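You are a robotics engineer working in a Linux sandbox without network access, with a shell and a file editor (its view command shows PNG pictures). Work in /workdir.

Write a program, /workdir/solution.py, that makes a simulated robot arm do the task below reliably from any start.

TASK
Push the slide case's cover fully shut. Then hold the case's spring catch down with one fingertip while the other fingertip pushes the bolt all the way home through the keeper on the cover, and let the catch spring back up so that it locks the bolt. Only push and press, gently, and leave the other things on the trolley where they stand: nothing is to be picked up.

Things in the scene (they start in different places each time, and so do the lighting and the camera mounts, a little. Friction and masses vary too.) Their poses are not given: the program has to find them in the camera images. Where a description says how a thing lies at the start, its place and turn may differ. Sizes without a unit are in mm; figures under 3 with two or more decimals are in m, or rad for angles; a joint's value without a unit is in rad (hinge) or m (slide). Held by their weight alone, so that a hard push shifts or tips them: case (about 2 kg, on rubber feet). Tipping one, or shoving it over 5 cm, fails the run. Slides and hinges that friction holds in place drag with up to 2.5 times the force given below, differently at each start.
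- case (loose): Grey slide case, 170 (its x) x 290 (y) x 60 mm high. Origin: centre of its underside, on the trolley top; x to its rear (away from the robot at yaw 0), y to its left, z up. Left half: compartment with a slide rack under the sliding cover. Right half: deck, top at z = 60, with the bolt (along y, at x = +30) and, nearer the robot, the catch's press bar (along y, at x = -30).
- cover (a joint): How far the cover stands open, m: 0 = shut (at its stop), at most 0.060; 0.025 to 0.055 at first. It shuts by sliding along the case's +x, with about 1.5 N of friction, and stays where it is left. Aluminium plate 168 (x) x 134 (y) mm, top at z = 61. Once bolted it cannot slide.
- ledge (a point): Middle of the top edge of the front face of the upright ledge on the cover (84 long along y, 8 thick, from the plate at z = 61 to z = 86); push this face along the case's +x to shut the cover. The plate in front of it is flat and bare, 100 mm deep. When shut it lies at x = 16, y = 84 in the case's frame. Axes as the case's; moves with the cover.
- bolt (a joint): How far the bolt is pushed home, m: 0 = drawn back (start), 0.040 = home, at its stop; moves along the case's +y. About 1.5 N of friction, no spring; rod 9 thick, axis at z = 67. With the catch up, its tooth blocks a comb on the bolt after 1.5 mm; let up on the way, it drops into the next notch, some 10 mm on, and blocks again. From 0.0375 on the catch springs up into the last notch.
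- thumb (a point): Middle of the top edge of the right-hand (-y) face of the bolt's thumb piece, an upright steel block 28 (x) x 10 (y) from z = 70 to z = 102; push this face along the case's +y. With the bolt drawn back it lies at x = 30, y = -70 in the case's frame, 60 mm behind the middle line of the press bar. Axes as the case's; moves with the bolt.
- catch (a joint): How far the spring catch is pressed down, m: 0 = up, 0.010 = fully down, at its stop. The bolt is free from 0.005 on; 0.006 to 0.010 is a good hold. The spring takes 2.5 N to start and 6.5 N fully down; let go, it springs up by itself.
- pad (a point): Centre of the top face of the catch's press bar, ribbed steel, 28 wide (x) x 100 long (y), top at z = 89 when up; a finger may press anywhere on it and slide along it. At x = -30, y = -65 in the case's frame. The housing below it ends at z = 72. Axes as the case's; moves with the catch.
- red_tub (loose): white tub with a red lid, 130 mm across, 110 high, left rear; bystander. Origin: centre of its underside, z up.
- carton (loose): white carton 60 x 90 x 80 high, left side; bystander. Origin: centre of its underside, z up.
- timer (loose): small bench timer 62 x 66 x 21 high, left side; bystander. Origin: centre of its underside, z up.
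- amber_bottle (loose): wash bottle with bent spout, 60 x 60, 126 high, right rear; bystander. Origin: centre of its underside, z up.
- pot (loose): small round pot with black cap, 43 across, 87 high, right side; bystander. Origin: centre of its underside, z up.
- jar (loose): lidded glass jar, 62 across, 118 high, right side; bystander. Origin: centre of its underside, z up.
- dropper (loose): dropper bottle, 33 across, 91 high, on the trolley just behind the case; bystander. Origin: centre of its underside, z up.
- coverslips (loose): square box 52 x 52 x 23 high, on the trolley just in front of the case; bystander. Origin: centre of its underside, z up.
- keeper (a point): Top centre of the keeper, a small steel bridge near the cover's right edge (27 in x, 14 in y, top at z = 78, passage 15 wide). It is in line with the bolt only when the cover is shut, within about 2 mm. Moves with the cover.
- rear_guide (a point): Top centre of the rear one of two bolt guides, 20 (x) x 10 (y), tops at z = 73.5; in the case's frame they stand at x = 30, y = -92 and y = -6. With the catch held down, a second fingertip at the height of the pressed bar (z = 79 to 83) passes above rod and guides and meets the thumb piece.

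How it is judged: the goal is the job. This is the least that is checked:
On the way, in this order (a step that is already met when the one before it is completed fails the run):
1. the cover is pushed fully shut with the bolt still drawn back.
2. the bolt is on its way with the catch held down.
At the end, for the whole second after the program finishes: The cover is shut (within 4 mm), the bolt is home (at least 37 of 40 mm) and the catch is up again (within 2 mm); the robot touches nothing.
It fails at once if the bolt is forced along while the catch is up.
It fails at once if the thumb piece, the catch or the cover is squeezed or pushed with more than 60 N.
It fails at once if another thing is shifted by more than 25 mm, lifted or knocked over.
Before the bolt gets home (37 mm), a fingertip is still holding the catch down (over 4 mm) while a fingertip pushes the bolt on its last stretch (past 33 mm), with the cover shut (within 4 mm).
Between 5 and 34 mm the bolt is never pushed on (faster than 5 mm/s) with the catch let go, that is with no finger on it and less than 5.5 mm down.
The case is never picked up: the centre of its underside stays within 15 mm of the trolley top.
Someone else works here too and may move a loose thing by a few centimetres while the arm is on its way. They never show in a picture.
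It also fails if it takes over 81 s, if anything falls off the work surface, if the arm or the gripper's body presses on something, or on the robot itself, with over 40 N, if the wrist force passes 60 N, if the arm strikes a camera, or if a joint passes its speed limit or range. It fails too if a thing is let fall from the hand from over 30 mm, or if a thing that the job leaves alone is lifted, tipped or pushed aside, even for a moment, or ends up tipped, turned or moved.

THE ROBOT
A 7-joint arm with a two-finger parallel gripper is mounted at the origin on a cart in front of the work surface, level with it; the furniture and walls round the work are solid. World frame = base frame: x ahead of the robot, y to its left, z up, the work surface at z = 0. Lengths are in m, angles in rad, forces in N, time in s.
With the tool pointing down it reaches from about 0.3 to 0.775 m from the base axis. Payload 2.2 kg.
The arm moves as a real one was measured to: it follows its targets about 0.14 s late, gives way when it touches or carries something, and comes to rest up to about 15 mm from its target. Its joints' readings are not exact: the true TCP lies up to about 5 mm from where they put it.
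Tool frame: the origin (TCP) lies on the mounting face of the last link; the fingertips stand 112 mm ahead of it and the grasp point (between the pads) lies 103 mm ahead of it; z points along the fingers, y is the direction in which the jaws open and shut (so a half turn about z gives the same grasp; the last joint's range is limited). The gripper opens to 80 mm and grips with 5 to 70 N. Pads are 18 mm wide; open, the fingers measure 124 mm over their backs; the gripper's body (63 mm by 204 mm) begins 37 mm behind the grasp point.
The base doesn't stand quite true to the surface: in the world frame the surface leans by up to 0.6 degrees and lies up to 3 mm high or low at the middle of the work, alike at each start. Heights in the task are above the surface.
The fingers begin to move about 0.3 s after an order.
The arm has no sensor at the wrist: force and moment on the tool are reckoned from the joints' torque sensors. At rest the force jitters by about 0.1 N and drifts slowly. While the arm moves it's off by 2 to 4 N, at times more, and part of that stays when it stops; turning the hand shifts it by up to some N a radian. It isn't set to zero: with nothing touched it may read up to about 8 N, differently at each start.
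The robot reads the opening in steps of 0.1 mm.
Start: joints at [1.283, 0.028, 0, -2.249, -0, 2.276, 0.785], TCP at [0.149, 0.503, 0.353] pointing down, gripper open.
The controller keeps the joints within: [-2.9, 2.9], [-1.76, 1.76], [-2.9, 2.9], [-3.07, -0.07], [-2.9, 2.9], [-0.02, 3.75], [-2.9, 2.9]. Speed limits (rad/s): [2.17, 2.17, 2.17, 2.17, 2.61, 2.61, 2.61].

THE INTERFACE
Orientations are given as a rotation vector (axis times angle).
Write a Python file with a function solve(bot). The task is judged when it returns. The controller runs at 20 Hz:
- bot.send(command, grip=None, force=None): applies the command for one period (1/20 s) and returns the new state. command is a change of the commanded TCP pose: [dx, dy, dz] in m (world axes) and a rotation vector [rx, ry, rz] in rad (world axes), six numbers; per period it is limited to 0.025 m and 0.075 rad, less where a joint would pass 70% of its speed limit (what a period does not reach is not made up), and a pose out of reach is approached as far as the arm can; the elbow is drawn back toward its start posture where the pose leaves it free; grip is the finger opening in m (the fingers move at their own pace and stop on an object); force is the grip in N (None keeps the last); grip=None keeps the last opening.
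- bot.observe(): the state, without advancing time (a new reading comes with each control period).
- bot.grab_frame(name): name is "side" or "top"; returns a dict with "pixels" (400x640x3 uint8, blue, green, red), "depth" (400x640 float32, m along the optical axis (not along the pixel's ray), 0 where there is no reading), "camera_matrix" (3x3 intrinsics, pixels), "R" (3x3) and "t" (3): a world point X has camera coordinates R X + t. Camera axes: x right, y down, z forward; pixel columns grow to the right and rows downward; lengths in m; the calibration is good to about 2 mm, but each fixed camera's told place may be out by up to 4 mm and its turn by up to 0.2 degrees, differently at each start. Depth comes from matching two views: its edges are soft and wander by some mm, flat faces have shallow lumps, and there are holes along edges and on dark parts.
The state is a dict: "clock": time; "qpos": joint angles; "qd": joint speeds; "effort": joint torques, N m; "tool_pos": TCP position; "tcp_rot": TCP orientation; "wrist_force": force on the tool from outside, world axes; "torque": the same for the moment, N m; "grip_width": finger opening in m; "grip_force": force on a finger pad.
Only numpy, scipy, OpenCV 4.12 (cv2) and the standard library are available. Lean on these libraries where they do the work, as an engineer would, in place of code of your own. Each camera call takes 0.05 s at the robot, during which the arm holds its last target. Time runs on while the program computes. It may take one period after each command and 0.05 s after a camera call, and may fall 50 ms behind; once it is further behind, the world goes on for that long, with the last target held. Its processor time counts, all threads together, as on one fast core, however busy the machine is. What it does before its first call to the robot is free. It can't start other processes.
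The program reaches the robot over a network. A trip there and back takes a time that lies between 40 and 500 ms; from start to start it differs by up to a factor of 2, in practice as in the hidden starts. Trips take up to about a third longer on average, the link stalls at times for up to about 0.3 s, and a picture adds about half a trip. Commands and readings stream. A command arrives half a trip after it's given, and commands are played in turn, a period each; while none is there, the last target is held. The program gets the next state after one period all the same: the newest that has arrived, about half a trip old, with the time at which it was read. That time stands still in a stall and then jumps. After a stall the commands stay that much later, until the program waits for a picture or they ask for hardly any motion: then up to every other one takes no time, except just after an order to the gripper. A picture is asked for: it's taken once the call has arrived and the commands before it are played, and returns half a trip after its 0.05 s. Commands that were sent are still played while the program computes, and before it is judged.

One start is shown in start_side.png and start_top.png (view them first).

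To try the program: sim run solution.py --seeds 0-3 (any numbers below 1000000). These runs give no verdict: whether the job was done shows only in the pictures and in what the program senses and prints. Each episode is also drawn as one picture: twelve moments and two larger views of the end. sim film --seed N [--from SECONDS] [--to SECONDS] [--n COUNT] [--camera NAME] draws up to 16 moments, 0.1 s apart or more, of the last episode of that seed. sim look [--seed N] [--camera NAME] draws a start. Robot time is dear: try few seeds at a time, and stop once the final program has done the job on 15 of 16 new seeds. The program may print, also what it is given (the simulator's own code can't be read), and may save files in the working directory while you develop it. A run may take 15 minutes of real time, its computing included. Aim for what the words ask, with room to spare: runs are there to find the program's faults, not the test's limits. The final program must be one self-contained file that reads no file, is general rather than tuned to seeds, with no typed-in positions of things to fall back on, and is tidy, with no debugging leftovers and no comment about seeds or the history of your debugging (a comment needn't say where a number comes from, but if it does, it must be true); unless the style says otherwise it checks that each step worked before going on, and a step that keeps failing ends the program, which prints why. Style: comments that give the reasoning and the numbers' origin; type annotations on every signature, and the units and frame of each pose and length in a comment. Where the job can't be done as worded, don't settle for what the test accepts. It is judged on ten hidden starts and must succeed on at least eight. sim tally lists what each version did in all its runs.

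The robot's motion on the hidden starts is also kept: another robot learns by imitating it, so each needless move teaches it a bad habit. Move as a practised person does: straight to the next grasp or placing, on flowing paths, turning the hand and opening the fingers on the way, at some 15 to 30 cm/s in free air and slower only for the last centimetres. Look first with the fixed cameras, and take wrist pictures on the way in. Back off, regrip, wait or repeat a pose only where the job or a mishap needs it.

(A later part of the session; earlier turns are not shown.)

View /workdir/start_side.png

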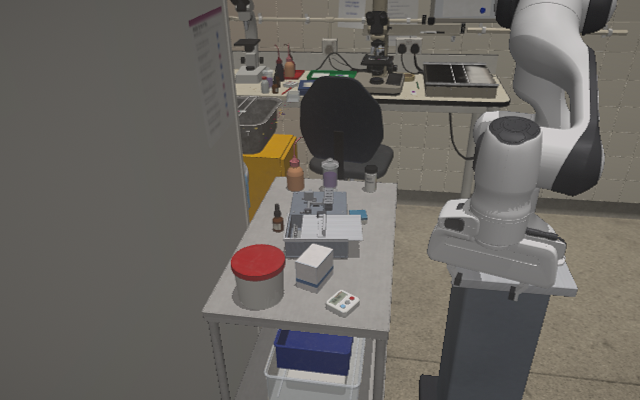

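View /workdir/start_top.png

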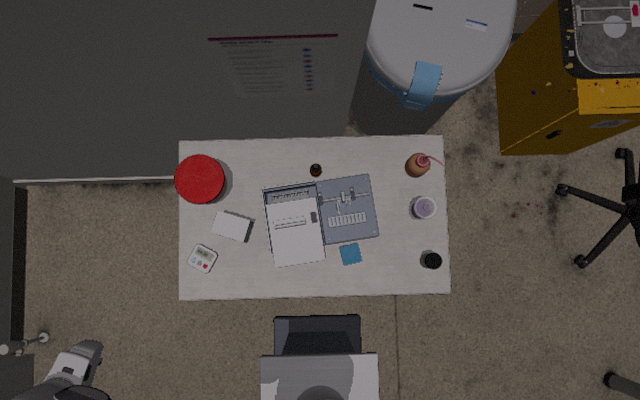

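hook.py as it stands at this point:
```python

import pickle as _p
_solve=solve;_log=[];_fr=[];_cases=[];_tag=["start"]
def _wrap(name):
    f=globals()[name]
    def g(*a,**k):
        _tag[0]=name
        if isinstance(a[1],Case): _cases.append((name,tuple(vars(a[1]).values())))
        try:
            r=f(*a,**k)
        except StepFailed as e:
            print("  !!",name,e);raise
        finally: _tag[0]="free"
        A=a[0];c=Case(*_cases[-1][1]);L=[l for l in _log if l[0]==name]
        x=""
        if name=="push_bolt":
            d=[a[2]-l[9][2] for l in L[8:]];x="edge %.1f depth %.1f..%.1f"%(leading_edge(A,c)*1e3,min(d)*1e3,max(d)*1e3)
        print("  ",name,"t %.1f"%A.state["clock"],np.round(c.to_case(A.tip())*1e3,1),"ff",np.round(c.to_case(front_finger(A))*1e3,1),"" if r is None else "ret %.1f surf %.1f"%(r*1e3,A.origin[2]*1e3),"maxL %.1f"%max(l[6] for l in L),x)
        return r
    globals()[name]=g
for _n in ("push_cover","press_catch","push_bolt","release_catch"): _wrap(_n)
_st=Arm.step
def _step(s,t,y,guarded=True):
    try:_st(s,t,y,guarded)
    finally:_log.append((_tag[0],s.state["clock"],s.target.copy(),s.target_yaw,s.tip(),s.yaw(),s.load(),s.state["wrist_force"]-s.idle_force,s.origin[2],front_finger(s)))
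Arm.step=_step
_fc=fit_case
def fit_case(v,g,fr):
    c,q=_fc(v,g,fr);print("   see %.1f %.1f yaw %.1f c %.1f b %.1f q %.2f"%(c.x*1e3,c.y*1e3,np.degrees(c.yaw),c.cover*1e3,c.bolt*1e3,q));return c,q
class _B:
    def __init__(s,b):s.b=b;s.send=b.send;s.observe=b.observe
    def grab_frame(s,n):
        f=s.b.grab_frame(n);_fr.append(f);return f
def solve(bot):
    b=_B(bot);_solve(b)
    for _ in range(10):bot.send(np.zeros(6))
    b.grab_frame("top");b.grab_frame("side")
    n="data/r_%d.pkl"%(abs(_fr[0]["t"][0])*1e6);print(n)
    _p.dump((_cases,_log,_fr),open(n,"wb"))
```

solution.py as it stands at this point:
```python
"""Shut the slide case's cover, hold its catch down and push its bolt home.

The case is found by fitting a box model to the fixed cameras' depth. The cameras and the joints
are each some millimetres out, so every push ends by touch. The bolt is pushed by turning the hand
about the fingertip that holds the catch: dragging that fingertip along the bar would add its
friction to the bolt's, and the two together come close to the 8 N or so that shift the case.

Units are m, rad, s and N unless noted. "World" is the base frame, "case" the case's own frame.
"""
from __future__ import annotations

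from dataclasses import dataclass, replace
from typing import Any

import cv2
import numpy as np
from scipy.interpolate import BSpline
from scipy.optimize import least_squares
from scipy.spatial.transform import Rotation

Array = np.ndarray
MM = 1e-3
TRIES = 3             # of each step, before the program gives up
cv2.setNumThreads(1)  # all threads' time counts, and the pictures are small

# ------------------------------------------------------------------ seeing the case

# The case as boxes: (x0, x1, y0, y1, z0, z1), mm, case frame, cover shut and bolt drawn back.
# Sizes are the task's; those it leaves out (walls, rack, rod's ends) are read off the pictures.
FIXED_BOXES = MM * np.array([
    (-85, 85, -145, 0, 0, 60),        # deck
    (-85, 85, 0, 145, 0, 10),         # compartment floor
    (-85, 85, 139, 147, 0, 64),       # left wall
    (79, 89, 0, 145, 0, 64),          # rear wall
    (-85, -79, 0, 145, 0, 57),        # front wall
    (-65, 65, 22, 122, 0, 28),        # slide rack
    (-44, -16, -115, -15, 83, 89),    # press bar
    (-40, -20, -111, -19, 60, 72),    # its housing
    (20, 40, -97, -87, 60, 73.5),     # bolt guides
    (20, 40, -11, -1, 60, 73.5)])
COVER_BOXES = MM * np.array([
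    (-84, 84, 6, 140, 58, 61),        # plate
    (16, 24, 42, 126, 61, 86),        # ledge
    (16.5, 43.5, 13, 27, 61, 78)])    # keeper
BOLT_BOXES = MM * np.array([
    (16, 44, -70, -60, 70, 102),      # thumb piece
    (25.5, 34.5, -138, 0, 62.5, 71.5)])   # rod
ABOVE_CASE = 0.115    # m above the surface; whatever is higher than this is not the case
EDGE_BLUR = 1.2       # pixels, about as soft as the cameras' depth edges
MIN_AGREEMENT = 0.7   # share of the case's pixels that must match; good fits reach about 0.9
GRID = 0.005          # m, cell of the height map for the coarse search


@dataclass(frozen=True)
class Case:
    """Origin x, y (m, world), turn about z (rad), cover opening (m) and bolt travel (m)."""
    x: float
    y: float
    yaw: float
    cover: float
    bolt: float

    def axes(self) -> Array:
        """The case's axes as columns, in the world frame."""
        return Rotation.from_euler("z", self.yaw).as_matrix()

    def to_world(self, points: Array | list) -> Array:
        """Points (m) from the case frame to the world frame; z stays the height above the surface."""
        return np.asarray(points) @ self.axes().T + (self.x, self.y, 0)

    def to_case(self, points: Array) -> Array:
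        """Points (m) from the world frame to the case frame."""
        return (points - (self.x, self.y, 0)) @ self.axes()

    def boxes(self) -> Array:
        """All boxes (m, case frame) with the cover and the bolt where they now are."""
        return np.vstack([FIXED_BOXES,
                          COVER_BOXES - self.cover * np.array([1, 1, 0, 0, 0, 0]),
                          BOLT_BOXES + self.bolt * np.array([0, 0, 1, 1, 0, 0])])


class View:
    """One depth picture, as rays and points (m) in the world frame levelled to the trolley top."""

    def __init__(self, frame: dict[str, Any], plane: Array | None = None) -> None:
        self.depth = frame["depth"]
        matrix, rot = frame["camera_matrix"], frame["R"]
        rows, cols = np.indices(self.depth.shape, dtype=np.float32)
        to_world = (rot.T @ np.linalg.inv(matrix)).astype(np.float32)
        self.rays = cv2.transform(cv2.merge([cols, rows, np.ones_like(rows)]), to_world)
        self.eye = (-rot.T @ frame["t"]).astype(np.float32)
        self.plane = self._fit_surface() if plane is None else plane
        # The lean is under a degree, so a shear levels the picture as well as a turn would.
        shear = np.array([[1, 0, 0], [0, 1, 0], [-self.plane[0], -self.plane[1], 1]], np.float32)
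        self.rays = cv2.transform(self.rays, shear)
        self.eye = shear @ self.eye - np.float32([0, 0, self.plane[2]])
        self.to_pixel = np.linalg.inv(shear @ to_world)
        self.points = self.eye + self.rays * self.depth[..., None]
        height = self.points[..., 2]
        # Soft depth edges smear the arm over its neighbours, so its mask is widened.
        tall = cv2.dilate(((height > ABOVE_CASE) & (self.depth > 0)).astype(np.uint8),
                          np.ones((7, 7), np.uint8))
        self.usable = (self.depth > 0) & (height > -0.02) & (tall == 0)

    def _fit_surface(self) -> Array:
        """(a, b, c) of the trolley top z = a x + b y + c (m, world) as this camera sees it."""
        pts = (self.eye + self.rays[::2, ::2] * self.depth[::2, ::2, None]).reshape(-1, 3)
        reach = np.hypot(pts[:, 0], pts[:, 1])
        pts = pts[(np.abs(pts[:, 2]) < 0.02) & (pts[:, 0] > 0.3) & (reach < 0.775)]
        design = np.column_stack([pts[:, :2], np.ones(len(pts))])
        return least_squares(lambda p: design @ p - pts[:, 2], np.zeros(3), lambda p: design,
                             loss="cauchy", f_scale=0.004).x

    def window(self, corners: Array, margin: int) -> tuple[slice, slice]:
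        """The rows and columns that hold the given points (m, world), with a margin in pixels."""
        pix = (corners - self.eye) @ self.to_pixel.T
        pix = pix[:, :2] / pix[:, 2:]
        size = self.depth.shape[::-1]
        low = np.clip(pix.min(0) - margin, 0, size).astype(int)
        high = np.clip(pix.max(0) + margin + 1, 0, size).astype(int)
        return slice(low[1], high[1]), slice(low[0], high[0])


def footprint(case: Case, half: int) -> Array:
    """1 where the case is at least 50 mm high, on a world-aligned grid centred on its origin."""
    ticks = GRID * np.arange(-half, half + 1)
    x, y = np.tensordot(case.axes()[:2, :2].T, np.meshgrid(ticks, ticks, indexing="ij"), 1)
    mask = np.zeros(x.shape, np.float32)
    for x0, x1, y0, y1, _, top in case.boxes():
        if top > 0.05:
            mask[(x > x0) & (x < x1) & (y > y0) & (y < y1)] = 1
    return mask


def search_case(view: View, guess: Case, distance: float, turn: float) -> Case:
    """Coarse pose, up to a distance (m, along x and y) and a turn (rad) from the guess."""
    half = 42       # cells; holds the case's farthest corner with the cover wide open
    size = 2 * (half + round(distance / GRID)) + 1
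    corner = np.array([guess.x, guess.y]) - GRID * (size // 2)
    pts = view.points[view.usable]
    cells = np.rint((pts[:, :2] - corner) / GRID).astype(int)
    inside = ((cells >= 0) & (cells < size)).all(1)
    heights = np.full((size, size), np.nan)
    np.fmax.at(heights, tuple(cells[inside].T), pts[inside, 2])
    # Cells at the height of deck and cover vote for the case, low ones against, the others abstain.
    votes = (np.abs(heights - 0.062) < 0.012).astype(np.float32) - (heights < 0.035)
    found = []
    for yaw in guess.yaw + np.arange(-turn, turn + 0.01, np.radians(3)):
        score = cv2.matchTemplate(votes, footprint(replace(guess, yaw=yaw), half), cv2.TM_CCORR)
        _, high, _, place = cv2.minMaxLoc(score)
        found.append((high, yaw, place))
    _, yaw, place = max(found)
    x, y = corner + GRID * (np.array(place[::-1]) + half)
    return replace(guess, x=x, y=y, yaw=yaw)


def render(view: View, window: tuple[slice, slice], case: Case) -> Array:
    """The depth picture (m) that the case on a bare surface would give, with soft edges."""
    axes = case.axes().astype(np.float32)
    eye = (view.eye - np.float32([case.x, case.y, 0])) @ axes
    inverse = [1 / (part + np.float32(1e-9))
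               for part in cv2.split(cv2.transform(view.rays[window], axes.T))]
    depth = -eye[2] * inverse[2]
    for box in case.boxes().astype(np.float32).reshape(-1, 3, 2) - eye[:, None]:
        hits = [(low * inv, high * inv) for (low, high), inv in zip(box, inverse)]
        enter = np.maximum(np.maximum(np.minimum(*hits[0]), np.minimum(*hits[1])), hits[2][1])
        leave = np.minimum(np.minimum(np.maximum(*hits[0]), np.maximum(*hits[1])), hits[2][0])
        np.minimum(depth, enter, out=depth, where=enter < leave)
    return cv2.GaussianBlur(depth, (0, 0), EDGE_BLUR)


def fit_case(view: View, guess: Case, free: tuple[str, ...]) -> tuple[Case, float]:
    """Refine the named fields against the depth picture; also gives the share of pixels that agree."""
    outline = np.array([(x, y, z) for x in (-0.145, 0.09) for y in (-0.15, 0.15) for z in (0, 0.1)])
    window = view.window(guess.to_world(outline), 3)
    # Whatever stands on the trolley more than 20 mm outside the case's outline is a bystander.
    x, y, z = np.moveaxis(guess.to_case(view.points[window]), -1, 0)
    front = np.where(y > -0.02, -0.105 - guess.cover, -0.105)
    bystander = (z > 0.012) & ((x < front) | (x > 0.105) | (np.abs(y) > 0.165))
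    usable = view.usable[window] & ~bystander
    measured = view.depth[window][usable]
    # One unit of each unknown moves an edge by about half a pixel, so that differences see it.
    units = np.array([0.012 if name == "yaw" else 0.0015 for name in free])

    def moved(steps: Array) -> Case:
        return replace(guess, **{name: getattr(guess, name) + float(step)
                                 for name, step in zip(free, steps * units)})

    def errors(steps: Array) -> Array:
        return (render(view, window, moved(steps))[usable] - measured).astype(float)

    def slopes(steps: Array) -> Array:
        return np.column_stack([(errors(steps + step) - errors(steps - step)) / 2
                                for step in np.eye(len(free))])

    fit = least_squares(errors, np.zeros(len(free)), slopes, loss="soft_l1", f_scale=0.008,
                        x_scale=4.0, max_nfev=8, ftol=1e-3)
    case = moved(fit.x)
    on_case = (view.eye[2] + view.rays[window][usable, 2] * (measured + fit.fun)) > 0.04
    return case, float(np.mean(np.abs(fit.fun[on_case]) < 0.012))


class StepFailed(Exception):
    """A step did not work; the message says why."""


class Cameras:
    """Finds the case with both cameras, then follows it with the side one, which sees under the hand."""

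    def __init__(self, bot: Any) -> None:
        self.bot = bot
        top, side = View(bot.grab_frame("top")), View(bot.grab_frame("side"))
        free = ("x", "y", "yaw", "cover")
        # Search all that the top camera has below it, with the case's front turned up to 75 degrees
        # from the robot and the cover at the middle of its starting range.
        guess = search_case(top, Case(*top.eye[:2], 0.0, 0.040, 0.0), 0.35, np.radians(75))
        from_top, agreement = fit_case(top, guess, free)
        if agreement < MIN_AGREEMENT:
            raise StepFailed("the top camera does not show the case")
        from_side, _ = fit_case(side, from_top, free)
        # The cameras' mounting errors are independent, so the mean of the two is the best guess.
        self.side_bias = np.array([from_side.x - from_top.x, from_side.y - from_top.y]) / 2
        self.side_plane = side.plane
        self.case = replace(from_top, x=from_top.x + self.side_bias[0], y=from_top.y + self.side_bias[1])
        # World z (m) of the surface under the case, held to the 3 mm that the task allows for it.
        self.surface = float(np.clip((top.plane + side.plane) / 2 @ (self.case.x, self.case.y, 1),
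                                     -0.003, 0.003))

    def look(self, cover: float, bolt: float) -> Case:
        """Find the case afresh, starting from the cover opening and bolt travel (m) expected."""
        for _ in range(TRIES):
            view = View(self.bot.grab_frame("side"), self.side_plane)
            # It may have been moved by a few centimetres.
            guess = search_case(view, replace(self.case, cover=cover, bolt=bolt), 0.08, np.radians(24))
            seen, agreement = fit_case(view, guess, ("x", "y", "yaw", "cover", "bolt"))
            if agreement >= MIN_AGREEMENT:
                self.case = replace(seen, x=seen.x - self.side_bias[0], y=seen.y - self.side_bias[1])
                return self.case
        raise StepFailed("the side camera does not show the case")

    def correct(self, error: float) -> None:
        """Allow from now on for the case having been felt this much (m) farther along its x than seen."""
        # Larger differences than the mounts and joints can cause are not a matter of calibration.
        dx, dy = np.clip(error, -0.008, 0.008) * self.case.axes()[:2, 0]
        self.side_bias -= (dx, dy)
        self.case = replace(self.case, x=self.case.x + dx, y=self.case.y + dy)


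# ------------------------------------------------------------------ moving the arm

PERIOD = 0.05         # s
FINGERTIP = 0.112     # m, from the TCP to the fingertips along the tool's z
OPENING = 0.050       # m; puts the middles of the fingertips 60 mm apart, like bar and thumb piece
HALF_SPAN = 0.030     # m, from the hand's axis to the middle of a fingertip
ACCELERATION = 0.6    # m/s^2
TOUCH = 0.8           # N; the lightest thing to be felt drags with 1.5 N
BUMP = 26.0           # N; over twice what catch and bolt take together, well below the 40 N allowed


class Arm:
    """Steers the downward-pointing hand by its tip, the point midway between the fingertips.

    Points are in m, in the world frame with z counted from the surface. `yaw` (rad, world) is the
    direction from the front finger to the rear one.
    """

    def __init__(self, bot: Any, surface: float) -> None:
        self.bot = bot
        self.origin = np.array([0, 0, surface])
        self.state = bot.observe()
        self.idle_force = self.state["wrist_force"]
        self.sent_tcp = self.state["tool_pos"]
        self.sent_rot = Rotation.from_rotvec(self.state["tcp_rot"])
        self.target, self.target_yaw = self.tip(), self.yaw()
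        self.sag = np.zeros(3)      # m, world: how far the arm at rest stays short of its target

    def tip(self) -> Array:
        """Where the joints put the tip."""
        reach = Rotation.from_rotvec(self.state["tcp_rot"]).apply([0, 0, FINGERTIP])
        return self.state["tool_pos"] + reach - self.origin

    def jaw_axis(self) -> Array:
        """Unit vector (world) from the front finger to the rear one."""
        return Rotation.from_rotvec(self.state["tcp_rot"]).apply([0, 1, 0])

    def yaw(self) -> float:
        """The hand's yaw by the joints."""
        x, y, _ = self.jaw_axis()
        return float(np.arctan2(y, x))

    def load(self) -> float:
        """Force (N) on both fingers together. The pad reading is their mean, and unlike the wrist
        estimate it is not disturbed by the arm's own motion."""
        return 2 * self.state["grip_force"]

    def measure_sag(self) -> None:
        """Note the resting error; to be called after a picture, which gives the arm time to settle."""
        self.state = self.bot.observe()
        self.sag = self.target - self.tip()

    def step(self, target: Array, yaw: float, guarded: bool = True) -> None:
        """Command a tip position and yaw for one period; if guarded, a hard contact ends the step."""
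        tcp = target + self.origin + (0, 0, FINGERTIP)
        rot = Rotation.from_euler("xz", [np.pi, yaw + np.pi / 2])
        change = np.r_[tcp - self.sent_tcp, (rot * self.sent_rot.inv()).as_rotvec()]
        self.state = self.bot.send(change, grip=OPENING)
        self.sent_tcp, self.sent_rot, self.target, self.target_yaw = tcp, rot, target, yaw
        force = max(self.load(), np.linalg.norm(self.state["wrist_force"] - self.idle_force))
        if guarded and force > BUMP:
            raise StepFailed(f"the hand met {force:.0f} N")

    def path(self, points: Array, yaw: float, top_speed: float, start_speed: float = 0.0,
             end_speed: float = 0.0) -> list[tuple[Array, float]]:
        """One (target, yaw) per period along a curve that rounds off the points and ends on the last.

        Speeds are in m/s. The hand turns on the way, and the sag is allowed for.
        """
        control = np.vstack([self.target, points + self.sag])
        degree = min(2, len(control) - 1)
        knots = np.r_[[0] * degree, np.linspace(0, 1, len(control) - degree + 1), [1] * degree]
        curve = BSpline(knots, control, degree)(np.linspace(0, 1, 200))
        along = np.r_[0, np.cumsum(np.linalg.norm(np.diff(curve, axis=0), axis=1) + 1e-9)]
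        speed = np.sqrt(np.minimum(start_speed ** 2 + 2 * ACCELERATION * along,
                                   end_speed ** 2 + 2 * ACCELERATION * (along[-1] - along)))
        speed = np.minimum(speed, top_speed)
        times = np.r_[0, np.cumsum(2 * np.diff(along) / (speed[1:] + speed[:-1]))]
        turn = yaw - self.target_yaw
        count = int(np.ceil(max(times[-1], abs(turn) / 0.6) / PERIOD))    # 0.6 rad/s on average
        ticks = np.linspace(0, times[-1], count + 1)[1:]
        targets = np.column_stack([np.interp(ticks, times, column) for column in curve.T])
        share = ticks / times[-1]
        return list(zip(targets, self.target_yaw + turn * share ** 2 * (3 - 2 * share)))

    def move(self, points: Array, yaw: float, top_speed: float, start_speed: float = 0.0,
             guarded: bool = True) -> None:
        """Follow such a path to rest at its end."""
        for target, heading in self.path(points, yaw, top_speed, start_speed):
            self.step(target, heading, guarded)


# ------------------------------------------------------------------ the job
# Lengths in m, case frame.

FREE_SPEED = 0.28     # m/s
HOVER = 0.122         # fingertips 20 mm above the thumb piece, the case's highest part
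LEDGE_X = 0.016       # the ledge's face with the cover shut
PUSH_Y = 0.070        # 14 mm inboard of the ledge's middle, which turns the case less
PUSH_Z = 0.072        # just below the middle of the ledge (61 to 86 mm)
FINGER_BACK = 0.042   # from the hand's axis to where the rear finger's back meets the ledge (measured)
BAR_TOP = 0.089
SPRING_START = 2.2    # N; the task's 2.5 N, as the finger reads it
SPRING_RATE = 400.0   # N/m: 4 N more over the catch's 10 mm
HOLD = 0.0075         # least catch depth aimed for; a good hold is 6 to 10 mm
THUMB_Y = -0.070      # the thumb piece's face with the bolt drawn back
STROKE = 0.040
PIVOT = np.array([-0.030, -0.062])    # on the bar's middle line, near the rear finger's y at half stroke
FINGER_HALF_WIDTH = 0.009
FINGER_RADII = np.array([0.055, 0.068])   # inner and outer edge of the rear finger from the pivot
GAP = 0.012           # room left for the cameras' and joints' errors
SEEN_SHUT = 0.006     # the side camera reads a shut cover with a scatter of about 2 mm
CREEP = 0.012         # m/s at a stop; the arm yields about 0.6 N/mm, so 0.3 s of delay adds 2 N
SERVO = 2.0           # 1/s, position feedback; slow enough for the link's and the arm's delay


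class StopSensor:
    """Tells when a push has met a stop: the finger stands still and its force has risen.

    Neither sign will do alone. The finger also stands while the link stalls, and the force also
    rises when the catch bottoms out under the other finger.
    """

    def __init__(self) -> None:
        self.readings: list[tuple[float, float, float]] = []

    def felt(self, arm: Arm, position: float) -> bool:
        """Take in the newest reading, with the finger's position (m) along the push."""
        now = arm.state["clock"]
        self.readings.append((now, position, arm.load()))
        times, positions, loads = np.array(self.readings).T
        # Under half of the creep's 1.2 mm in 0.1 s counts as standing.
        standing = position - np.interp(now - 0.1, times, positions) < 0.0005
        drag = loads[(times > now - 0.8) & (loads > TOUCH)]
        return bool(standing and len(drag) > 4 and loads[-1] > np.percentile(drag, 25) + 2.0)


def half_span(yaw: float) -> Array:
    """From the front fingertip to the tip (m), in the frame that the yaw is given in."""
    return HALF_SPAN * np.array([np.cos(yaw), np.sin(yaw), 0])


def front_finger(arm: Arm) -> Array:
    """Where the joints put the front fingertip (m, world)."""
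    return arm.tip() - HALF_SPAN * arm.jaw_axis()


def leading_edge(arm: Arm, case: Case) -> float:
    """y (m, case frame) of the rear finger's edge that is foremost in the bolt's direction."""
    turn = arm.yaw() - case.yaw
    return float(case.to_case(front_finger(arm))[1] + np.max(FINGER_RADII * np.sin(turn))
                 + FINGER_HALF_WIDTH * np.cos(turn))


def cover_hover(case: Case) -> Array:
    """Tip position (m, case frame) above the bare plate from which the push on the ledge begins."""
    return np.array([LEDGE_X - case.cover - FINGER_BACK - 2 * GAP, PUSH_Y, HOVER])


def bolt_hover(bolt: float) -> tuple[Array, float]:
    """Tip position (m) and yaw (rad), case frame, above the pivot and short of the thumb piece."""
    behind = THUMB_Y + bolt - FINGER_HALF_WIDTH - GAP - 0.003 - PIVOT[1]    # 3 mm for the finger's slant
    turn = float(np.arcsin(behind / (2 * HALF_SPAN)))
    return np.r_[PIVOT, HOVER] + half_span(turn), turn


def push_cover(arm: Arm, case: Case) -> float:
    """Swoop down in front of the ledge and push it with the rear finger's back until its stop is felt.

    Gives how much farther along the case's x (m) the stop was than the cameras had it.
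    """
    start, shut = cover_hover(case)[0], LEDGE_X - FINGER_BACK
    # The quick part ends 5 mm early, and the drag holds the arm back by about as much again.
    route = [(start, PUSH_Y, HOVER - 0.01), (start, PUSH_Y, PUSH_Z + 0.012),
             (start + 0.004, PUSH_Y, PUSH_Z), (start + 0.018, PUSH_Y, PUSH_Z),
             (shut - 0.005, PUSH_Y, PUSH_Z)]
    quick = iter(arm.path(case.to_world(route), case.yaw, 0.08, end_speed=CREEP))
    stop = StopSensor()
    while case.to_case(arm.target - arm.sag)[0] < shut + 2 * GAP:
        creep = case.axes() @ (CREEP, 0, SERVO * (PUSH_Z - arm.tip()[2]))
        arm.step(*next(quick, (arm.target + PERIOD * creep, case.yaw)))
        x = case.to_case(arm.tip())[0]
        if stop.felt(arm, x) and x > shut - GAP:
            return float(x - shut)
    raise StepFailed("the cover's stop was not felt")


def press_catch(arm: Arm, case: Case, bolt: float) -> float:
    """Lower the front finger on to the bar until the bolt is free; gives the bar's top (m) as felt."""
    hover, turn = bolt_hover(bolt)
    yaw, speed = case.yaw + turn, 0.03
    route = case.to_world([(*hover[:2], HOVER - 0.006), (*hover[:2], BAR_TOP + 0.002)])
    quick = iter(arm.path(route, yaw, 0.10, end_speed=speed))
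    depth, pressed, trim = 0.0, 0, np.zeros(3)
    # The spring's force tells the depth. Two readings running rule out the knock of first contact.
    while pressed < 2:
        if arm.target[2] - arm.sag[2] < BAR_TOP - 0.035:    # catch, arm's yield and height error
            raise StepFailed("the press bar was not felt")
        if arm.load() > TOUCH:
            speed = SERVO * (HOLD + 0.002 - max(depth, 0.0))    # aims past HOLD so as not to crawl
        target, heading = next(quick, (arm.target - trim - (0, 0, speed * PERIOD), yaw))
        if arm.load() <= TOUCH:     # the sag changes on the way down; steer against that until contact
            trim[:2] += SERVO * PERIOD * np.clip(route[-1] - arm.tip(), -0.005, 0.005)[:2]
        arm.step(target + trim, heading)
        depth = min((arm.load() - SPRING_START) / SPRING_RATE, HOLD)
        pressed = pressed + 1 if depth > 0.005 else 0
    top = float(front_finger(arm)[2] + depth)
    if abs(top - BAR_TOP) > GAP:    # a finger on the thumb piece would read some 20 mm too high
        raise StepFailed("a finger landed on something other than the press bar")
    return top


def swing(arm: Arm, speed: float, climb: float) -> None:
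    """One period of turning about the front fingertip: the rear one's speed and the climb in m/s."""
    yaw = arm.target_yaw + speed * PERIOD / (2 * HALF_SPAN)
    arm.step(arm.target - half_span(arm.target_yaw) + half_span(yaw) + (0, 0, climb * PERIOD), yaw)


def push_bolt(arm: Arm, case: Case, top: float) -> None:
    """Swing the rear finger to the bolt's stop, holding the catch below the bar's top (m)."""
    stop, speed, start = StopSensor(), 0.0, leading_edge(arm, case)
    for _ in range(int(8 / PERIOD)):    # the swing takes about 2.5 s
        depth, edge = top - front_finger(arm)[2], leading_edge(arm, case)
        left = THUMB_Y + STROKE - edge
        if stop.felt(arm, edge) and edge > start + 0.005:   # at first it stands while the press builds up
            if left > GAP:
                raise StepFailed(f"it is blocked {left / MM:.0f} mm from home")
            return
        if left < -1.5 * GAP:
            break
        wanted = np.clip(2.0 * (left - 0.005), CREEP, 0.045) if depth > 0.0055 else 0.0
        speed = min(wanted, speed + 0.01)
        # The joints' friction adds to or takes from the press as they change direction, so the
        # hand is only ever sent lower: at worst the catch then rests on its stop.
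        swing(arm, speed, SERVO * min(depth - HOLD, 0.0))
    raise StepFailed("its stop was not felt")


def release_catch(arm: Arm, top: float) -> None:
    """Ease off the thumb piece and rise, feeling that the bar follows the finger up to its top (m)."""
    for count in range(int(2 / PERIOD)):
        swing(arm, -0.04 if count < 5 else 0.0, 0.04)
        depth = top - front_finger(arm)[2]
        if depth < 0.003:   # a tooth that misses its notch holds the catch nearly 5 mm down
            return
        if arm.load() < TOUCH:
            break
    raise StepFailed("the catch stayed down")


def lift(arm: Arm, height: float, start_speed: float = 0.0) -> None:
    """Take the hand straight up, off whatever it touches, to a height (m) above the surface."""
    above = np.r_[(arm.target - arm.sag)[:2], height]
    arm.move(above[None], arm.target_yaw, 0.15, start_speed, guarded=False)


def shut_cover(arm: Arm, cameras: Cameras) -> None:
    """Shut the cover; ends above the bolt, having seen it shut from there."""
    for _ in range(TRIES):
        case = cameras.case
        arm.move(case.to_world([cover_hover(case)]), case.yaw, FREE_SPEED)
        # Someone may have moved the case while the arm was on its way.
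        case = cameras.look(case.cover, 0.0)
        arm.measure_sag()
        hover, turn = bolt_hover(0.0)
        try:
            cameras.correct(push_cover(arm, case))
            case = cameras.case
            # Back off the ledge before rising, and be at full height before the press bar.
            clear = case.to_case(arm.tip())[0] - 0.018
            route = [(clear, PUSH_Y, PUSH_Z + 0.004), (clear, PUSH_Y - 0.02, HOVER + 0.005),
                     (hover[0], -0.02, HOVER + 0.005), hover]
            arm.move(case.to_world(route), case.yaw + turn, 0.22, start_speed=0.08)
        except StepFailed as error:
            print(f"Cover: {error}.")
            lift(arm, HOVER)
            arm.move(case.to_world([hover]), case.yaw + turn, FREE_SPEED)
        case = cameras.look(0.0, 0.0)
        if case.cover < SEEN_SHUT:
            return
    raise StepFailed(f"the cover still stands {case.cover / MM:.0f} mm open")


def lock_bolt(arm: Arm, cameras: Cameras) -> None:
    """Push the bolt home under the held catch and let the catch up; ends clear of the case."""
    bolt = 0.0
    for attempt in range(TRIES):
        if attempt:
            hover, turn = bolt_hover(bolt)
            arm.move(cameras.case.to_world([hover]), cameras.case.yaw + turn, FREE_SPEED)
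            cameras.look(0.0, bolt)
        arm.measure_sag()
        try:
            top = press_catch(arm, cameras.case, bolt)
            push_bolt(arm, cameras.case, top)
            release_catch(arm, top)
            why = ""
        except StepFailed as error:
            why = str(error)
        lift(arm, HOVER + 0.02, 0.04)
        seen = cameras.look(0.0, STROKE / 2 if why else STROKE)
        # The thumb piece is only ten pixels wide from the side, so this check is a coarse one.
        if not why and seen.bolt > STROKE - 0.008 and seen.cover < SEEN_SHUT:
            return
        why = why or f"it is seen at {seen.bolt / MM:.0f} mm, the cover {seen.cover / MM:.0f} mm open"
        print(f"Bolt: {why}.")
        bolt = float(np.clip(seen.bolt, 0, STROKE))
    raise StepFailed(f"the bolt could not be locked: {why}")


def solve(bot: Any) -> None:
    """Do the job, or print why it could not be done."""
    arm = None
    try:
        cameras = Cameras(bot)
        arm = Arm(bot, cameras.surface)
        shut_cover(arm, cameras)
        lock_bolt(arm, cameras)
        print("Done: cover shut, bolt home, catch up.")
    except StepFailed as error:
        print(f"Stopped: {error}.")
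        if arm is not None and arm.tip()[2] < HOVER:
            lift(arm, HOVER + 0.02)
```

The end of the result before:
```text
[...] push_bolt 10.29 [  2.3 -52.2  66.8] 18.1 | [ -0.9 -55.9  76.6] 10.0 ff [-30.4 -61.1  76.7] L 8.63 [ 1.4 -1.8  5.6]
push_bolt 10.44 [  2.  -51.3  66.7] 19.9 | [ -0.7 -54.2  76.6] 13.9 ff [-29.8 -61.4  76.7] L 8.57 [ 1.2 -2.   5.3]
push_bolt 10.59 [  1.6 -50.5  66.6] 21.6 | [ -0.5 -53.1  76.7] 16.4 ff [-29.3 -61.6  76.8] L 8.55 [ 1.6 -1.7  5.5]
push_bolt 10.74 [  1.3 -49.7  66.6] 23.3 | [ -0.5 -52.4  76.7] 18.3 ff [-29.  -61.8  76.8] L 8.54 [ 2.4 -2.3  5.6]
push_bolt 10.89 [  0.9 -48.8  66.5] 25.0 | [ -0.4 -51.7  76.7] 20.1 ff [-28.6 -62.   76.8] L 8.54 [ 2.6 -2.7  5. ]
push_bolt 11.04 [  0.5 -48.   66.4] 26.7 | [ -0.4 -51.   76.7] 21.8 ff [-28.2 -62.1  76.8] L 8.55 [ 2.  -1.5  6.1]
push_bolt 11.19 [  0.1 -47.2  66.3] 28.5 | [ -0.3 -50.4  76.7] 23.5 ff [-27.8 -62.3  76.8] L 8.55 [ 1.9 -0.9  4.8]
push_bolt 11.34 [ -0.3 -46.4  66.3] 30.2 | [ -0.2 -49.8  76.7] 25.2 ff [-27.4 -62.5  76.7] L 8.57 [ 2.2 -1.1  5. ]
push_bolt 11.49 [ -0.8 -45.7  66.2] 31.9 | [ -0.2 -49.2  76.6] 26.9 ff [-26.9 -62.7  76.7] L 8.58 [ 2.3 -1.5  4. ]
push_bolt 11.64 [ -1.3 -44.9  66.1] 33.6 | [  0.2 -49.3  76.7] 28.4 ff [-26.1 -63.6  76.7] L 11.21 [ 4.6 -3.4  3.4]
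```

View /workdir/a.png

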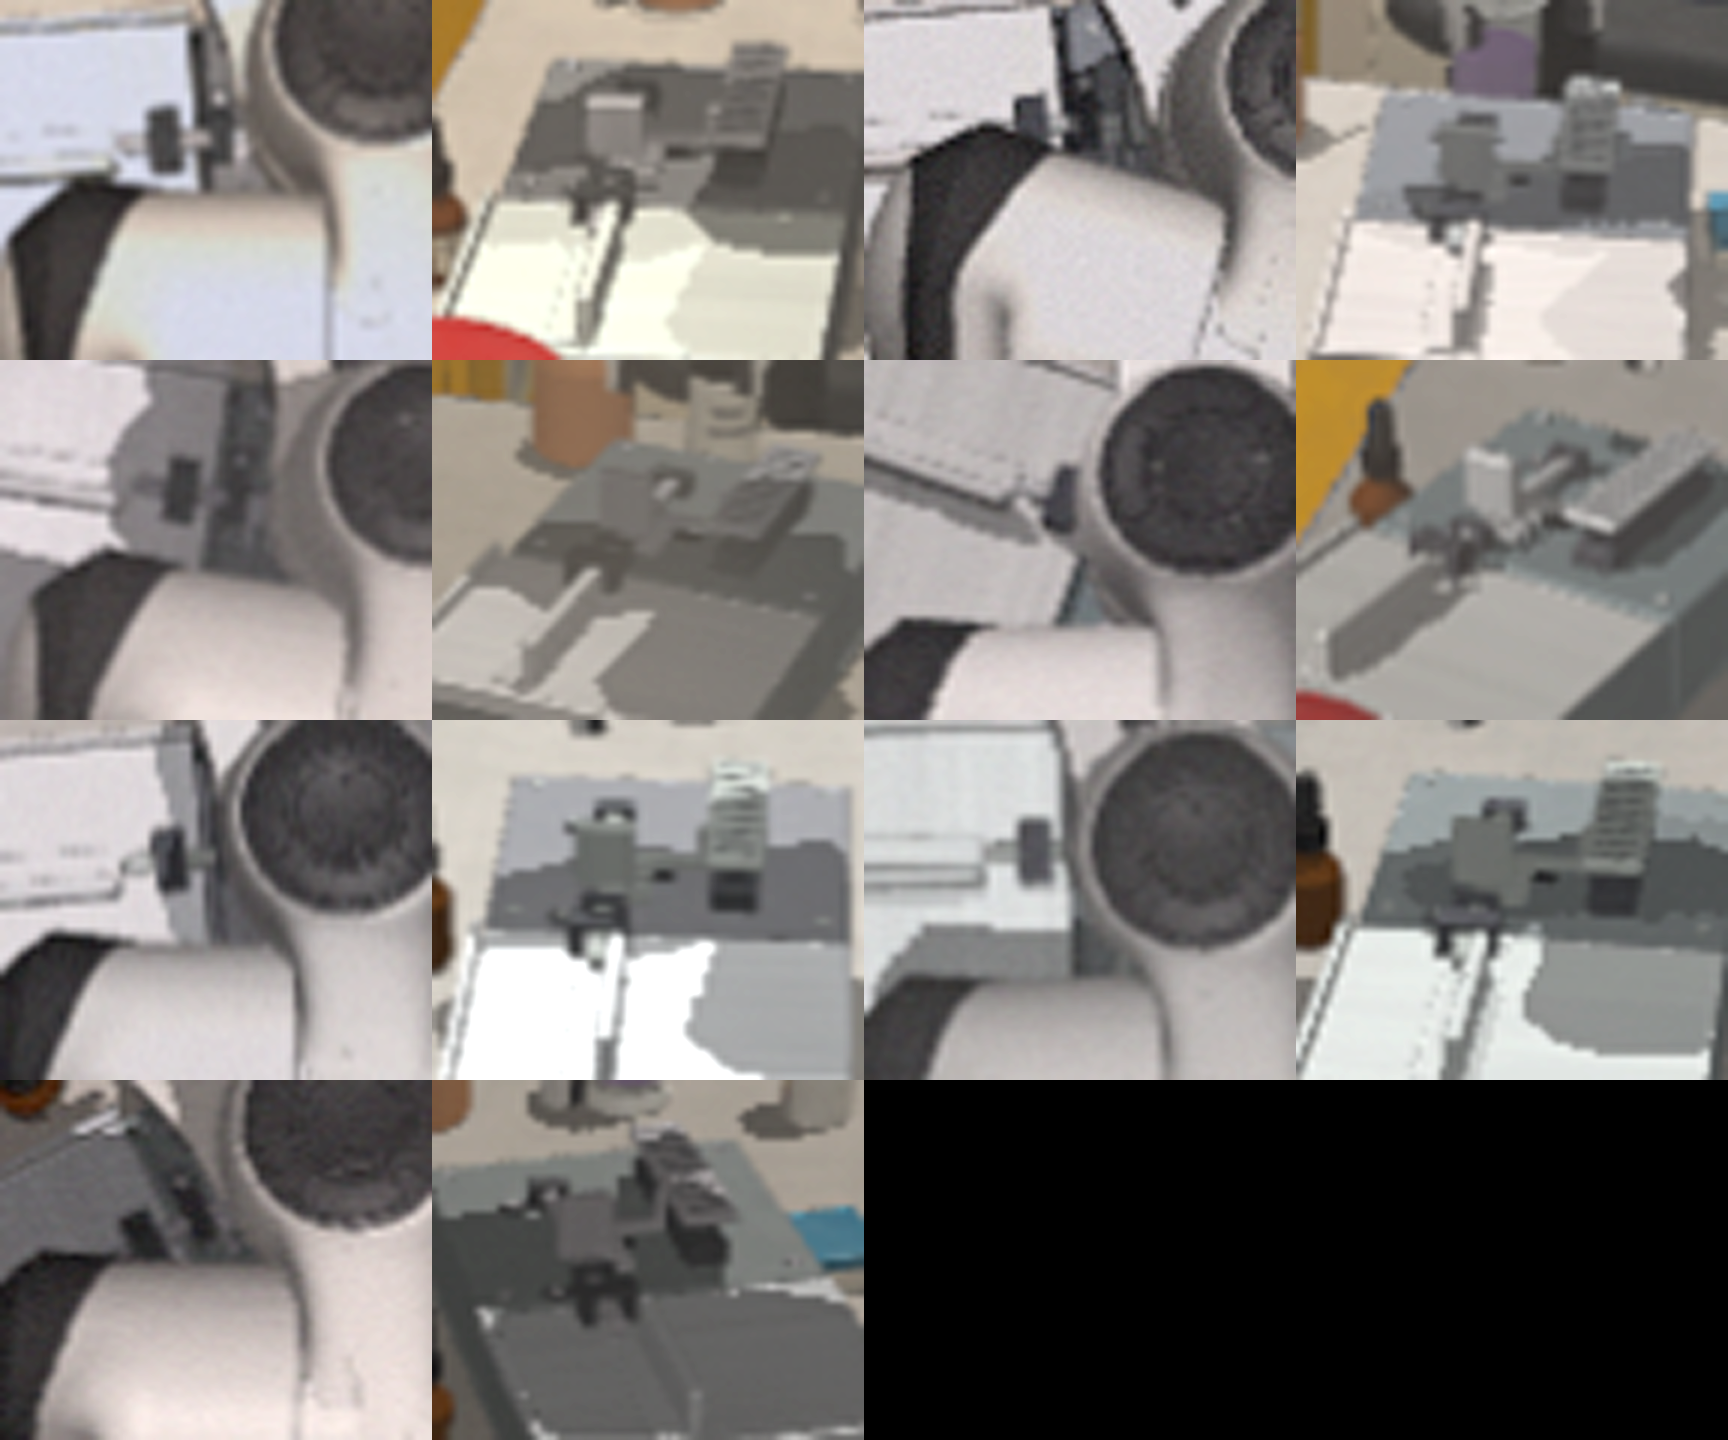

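```bash
cd /workdir; cat > sag.py <<'E'
import pickle,glob,numpy as np
from solution import Case
np.set_printoptions(precision=1,suppress=True,linewidth=200,formatter={"float":lambda v:"%5.1f"%v})
for p in sorted(glob.glob("data/r_*.pkl")):
    cs,log,fr=pickle.load(open(p,"rb"))
    if len(fr)!=7 or not cs: continue
    tags=[l[0] for l in log];i=tags.index("push_cover");j=tags.index("press_catch")
    k=next(n for n in range(j,len(log)) if log[n][6]>4)
    m=next(n for n in range(i,len(log)) if log[n][0]!="push_cover")-6
    b=np.arctan2(log[k][4][1],log[k][4][0]);A=Case(0,0,b,0,0).axes()
    e=lambda a,b:(log[a][2]-log[b][4])@A*1e3
    print("r %.2f yaw %3.0f"%(np.hypot(*log[k][4][:2]),np.degrees(cs[0][1][2])),"hover1",e(i-1,i),"push",e(m,m),"hover2",e(j-1,j),"touch",e(k,k),"minz %.0f"%(min(l[4][2] for l in log[j-4:j+2])*1e3))
E
python3 sag.py
```

```text
r 0.53 yaw   5 hover1 [  5.2   1.3  -1.4] push [ 12.6   3.6  -2.5] hover2 [  4.3   5.0   0.8] touch [  4.2  -1.9 -10.6] minz 119
r 0.51 yaw   7 hover1 [  5.1   4.6  -1.4] push [  9.5   2.5  -2.9] hover2 [  4.1   3.6   0.4] touch [  7.6   1.0 -10.2] minz 120
r 0.52 yaw  25 hover1 [  5.8   0.4  -1.8] push [ 11.6   3.7  -3.2] hover2 [  3.8   4.7   1.2] touch [  3.1  -1.8 -11.2] minz 118
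r 0.48 yaw   0 hover1 [  4.9   4.8  -1.2] push [  9.4   2.4  -3.4] hover2 [  4.3   2.3  -0.3] touch [  8.6   1.7 -11.0] minz 121
r 0.53 yaw -11 hover1 [  4.7   4.7  -0.8] push [  9.9   1.3  -2.8] hover2 [  4.3   2.9   0.3] touch [  9.3  -0.5 -10.1] minz 120
r 0.48 yaw   1 hover1 [  5.0   3.5  -1.3] push [ 13.4   2.5  -3.7] hover2 [  3.9   3.3   0.1] touch [  7.0   0.6 -11.4] minz 120
r 0.50 yaw  -3 hover1 [  5.3   2.5  -1.7] push [ 11.5   1.2  -2.6] hover2 [  4.1   3.9   0.2] touch [  6.7   0.8 -12.5] minz 119
r 0.53 yaw  -7 hover1 [  5.1   3.2  -1.3] push [  9.6   1.0  -2.4] hover2 [  4.1   3.7   0.8] touch [  7.0   1.1 -10.2] minz 119
r 0.50 yaw -25 hover1 [  4.6   5.2  -0.6] push [ 13.1  -0.1  -2.1] hover2 [ -3.5   2.3   3.8] touch [  1.4  -0.1 -10.3] minz 117
r 0.49 yaw -33 hover1 [  4.4   6.0  -0.3] push [ 12.8  -0.4  -2.4] hover2 [ -5.6   1.9   8.5] touch [  0.8  -0.5 -10.2] minz 113
r 0.57 yaw  25 hover1 [  5.3   3.5  -1.2] push [ 11.2   5.0  -3.1] hover2 [  3.9   4.4   2.0] touch [  6.6   1.2 -14.2] minz 118
r 0.56 yaw -18 hover1 [  3.6   6.6   1.3] push [ 12.3   0.7  -5.0] hover2 [ -6.0   4.1   8.5] touch [  6.2  -1.3 -10.2] minz 114
r 0.55 yaw -17 hover1 [  4.5   5.2  -0.3] push [ 13.0   1.2  -2.3] hover2 [  4.5   2.9   0.1] touch [  7.2   0.2 -12.8] minz 121
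r 0.61 yaw  13 hover1 [  4.9   4.3  -0.4] push [ 10.3   3.7  -2.5] hover2 [  4.4   4.4   2.2] touch [  6.8   0.1  -9.9] minz 119
r 0.57 yaw   2 hover1 [  5.1   5.5  -0.9] push [ 11.5   2.3  -3.5] hover2 [  4.1   3.9   1.2] touch [  6.2   0.3 -10.2] minz 119
```

```bash
cd /workdir; python3 - <<'E'
s=open("solution.py").read()
def rep(a,b):
    global s
    assert a in s,a
    s=s.replace(a,b)
i=s.index("        # World z (m) of the surface under");j=s.index("\n    def look")
s=s[:i]+s[j:]
rep("ACCELERATION = 0.6 ","""SURFACE_Z = -0.004    # m, world z of the trolley top by the joints' readings (measured by touch)
SHORTFALL = 0.005     # m by which the arm typically rests nearer its base than its target (measured)
ACCELERATION = 0.6 """)
rep('''bot: Any, surface: float) -> None:
        self.bot = bot
        self.origin = np.array([0, 0, surface])
''','''bot: Any) -> None:
        self.bot = bot
''')
rep('''        self.target, self.target_yaw = self.tip(), self.yaw()
        self.sag = np.zeros(3)      # m, world: how far the arm at rest stays short of its target
''','''        self.target, self.target_yaw = self.tip() - self._shortfall(self.tip()), self.yaw()

    @staticmethod
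    def _shortfall(point: Array) -> Array:
        """What must be added to a target (m, world) for the arm to come to rest on it."""
        return SHORTFALL * np.r_[point[:2], 0] / np.linalg.norm(point[:2])
''')
rep("+ reach - self.origin","+ reach - (0, 0, SURFACE_Z)")
i=s.index("    def measure_sag");j=s.index("    def step")
s=s[:i]+s[j:]
rep("tcp = target + self.origin + (0, 0, FINGERTIP)","tcp = target + self._shortfall(target) + (0, 0, SURFACE_Z + FINGERTIP)")
rep("The hand turns on the way, and the sag is allowed for.","The hand turns on the way.")
rep("points + self.sag]","points]")
rep("case.to_case(arm.target - arm.sag)","case.to_case(arm.target)")
rep("arm.target[2] - arm.sag[2]","arm.target[2]")
rep("(arm.target - arm.sag)[:2]","arm.target[:2]")
s=s.replace("        arm.measure_sag()\n","")
rep("Arm(bot, cameras.surface)","Arm(bot)")
rep("# the sag changes on the way down; steer against that until contact","# the joints' friction pulls the hand aside; steer back until contact")
rep("HOVER = 0.122         # fingertips 20 mm above the thumb piece, the case's highest part","HOVER = 0.128         # 26 mm above the thumb piece; the arm dips up to 9 mm as it brakes")
rep('''        return bool(standing and len(drag) > 4 and loads[-1] > np.percentile(drag, 25) + 2.0)''','''        peak = loads[times > now - 0.18].max()      # brief if the other finger then slips on the bar
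        return bool(standing and len(drag) > 4 and peak > np.percentile(drag, 25) + STOP_RISE)''')
rep("SERVO = 2.0 ","STOP_RISE = 2.0       # N above the drag; a steady slide varies by a few tenths\nSERVO = 2.0 ")
rep("case.yaw + turn, 0.22,","case.yaw + turn, 0.2,")
rep("lift(arm, HOVER + 0.02, 0.04)","lift(arm, HOVER + 0.015, 0.04)")
rep("lift(arm, HOVER + 0.02)","lift(arm, HOVER)")
rep("STROKE - 0.008 and","STROKE - 0.009 and")
rep("        depth, edge = top","        depth, edge = top")
open("solution.py","w").write(s)
h=open("hook.py").read()
h=h.replace("s.origin[2]","0").replace("A.origin[2]","0")
open("hook.py","w").write(h)
E
cat solution.py hook.py > dev.py; mkdir -p data/old; mv data/r_* data/old; sim run dev.py --seeds 15-22 | grep -v "drawn\|printed"
```

```text
seed 15: ran (15.52 s)
  peaks (forces smoothed over 0.04 s; joint_speed as a share of its limit): {'wrist_N': 17.58, 'joint_speed': 0.32}
       see 497.1 -68.1 yaw -16.3 c 43.5 b 0.0 q 0.98
       see 492.3 -70.3 yaw -17.0 c 41.2 b 0.0 q 0.92
       see 491.8 -70.7 yaw -15.9 c 41.6 b -10.9 q 0.94
       push_cover t 6.2 [-22.5  70.3  74.3] ff [-52.4  70.7  74.1] ret 3.5 surf 0.0 maxL 10.0 
       see 493.6 -69.7 yaw -16.6 c 1.7 b 1.9 q 0.95
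       press_catch t 9.3 [ -7.  -77.   83.1] ff [-32.7 -61.6  83.4] ret 88.9 surf 0.0 maxL 4.4 
       push_bolt t 11.5 [  0.2 -50.7  81.2] ff [-27.3 -62.7  81.3]  maxL 11.7 edge -27.3 depth 7.6..8.1
       release_catch t 12.3 [  3.  -54.2  86.2] ff [-25.  -65.   86.3]  maxL 13.1 
       see 494.0 -70.6 yaw -16.2 c 1.9 b 37.8 q 0.96
    Done: cover shut, bolt home, catch up.
    data/r_14373.pkl
seed 16: ran (15.81 s, 0.07 s of it while the program computed)
  peaks (forces smoothed over 0.04 s; joint_speed as a share of its limit): {'wrist_N': 10.29, 'joint_speed': 0.36}
       see 572.2 18.0 yaw 4.8 c 42.9 b 0.0 q 0.97
       see 575.7 22.1 yaw 4.9 c 43.4 b 0.0 q 0.91
       see 576.0 20.0 yaw 4.1 c 44.5 b 5.7 q 0.92
       push_cover t 6.1 [-24.9  70.4  74.1] ff [-54.9  70.5  73.9] ret 1.1 surf 0.0 maxL 6.6 
       see 575.6 24.2 yaw 4.2 c 0.1 b 5.5 q 0.92
       press_catch t 9.2 [ -6.9 -74.1  82.7] ff [-32.5 -58.4  83.1] ret 88.9 surf 0.0 maxL 4.5 
       push_bolt t 11.6 [  0.4 -49.6  80.9] ff [-26.9 -61.9  81. ]  maxL 12.3 edge -25.8 depth 7.8..8.1
       release_catch t 12.4 [  3.  -53.4  87.4] ff [-24.8 -64.7  87.3]  maxL 13.6 
       see 576.2 22.8 yaw 4.4 c -1.2 b 43.8 q 0.92
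    Done: cover shut, bolt home, catch up.
    data/r_7173.pkl
seed 17: ran (14.82 s, 0.08 s of it while the program computed)
  peaks (forces smoothed over 0.04 s; joint_speed as a share of its limit): {'wrist_N': 14.57, 'joint_speed': 0.35}
       see 500.3 -17.9 yaw 0.4 c 32.3 b 0.0 q 0.97
       see 500.8 -20.5 yaw 1.1 c 31.1 b 0.0 q 0.92
       see 500.8 -22.6 yaw 0.5 c 29.6 b 4.6 q 0.92
       push_cover t 5.6 [-22.4  70.7  74.1] ff [-52.4  71.1  73.7] ret 3.6 surf 0.0 maxL 8.2 
       see 501.0 -21.0 yaw 0.8 c -0.5 b 9.3 q 0.93
       press_catch t 8.6 [ -6.7 -75.9  82.8] ff [-32.3 -60.4  83.2] ret 88.8 surf 0.0 maxL 4.5 
       push_bolt t 11.1 [  1.7 -50.2  81.4] ff [-25.4 -63.1  81.6]  maxL 11.1 edge -25.7 depth 7.3..7.6
       release_catch t 11.8 [  4.1 -53.6  86.9] ff [-23.7 -64.9  86.9]  maxL 12.1 
       see 500.7 -21.1 yaw 0.9 c -3.2 b 51.8 q 0.95
    Done: cover shut, bolt home, catch up.
    data/r_16486.pkl
seed 18: ran (14.59 s, 0.16 s of it while the program computed)
  peaks (forces smoothed over 0.04 s; joint_speed as a share of its limit): {'wrist_N': 13.11, 'joint_speed': 0.32}
       see 496.2 86.0 yaw -0.0 c 54.8 b 0.0 q 0.97
       see 494.3 84.8 yaw 0.3 c 54.5 b 0.0 q 0.93
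       see 495.1 83.6 yaw 0.7 c 55.4 b 1.0 q 0.95
       push_cover t 5.7 [-27.4  69.9  74.6] ff [-57.4  70.4  74.4] ret -1.4 surf 0.0 maxL 8.6 
       see 494.2 84.1 yaw 0.2 c -0.9 b 4.8 q 0.95
       press_catch t 8.8 [ -7.1 -78.3  82.5] ff [-32.8 -62.8  82.7] ret 88.6 surf 0.0 maxL 4.6 
       push_bolt t 10.8 [ -2.2 -50.5  81. ] ff [-30.3 -60.9  81. ]  maxL 11.5 edge -28.9 depth 7.4..7.7
       release_catch t 11.6 [  0.1 -54.1  85.9] ff [-28.6 -62.9  86. ]  maxL 12.2 
       see 494.1 84.4 yaw 0.5 c -0.5 b 40.2 q 0.96
    Done: cover shut, bolt home, catch up.
    data/r_21287.pkl
seed 19: ran (14.53 s, 0.17 s of it while the program computed)
  peaks (forces smoothed over 0.04 s; joint_speed as a share of its limit): {'wrist_N': 9.42, 'joint_speed': 0.28}
       see 521.5 77.6 yaw -12.9 c 34.6 b 0.0 q 0.97
       see 524.5 73.8 yaw -13.6 c 35.6 b 0.0 q 0.94
       see 524.0 73.5 yaw -14.2 c 35.2 b -0.5 q 0.95
       push_cover t 5.2 [-30.   69.5  73.6] ff [-59.9  69.8  73.4] ret -4.0 surf 0.0 maxL 4.9 
       see 524.8 74.2 yaw -13.2 c 2.3 b 2.8 q 0.95
       press_catch t 8.4 [ -6.8 -76.9  82.6] ff [-32.2 -61.   82.8] ret 88.6 surf 0.0 maxL 4.5 
       push_bolt t 10.3 [ -4.  -51.2  81.2] ff [-32.4 -60.9  80.9]  maxL 12.8 edge -30.3 depth 7.3..8.4
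       release_catch t 11.1 [ -1.7 -55.4  86.4] ff [-30.4 -64.1  86.3]  maxL 11.8 
       see 525.5 75.0 yaw -13.8 c 2.2 b 43.2 q 0.95
    Done: cover shut, bolt home, catch up.
    data/r_12006.pkl
seed 20: ran (15.84 s, 0.17 s of it while the program computed)
  peaks (forces smoothed over 0.04 s; joint_speed as a share of its limit): {'wrist_N': 13.03, 'joint_speed': 0.45}
       see 558.9 -107.1 yaw 13.2 c 37.0 b 0.0 q 0.98
       see 565.1 -103.2 yaw 13.1 c 37.3 b 0.0 q 0.93
       see 565.1 -103.4 yaw 12.6 c 38.0 b 0.7 q 0.94
       push_cover t 6.0 [-25.2  70.7  74. ] ff [-55.2  70.4  73.6] ret 0.8 surf 0.0 maxL 7.7 
       see 565.8 -103.8 yaw 12.9 c -1.0 b 1.9 q 0.95
       press_catch t 9.0 [ -5.7 -76.   83.2] ff [-31.3 -60.3  83.6] ret 89.1 surf 0.0 maxL 4.4 
       push_bolt t 12.2 [  7.7 -51.4  79.4] ff [-16.8 -68.6  79.3]  maxL 12.2 edge -22.2 depth 7.6..9.9
       release_catch t 12.8 [  9.7 -54.4  86.6] ff [-15.7 -70.4  86.4]  maxL 12.7 
       see 564.8 -102.8 yaw 12.9 c -0.5 b 44.4 q 0.95
    Done: cover shut, bolt home, catch up.
    data/r_7221.pkl
seed 21: ran (14.82 s)
  peaks (forces smoothed over 0.04 s; joint_speed as a share of its limit): {'wrist_N': 15.21, 'joint_speed': 0.33}
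       see 492.1 -79.0 yaw -14.5 c 44.5 b 0.0 q 0.98
       see 482.7 -83.4 yaw -14.7 c 42.7 b 0.0 q 0.94
       see 482.8 -84.1 yaw -14.7 c 42.1 b 8.9 q 0.94
       push_cover t 5.8 [-24.7  71.3  73.8] ff [-54.7  71.8  73.5] ret 1.3 surf 0.0 maxL 7.5 
       see 484.2 -84.0 yaw -14.4 c 0.9 b 5.4 q 0.93
       press_catch t 8.7 [ -5.8 -77.3  82.9] ff [-31.4 -61.6  83.3] ret 88.9 surf 0.0 maxL 4.5 
       push_bolt t 10.9 [  0.8 -50.3  81.1] ff [-27.  -61.6  81.3]  maxL 10.9 edge -27.6 depth 7.6..7.9
       release_catch t 11.7 [  3.5 -54.   87. ] ff [-24.9 -63.7  87.1]  maxL 11.9 
       see 483.2 -83.5 yaw -14.5 c 0.8 b 41.4 q 0.94
    Done: cover shut, bolt home, catch up.
    data/r_19419.pkl
seed 22: ran (16.42 s, 0.13 s of it while the program computed)
  peaks (forces smoothed over 0.04 s; joint_speed as a share of its limit): {'wrist_N': 13.92, 'joint_speed': 0.48}
       see 568.0 9.1 yaw 33.0 c 39.1 b 0.0 q 0.97
       see 568.2 10.4 yaw 33.7 c 37.5 b 0.0 q 0.94
       see 568.2 9.9 yaw 33.3 c 38.1 b 0.7 q 0.93
       push_cover t 6.5 [-21.5  70.1  73.9] ff [-51.5  69.9  73.5] ret 4.5 surf 0.0 maxL 7.7 
       see 567.9 9.4 yaw 33.8 c 0.0 b 1.2 q 0.95
       press_catch t 9.7 [ -5.8 -74.8  82.8] ff [-31.4 -59.2  83.1] ret 88.9 surf 0.0 maxL 4.5 
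       push_bolt t 12.2 [  3.6 -52.4  78.9] ff [-22.6 -67.   79. ]  maxL 14.6 edge -26.0 depth 8.2..10.0
       release_catch t 13.0 [  6.  -56.   86.1] ff [-20.6 -69.9  86. ]  maxL 15.3 
       see 567.4 9.5 yaw 34.5 c -5.4 b 37.6 q 0.96
    Done: cover shut, bolt home, catch up.
    data/r_1317.pkl
8 run
```

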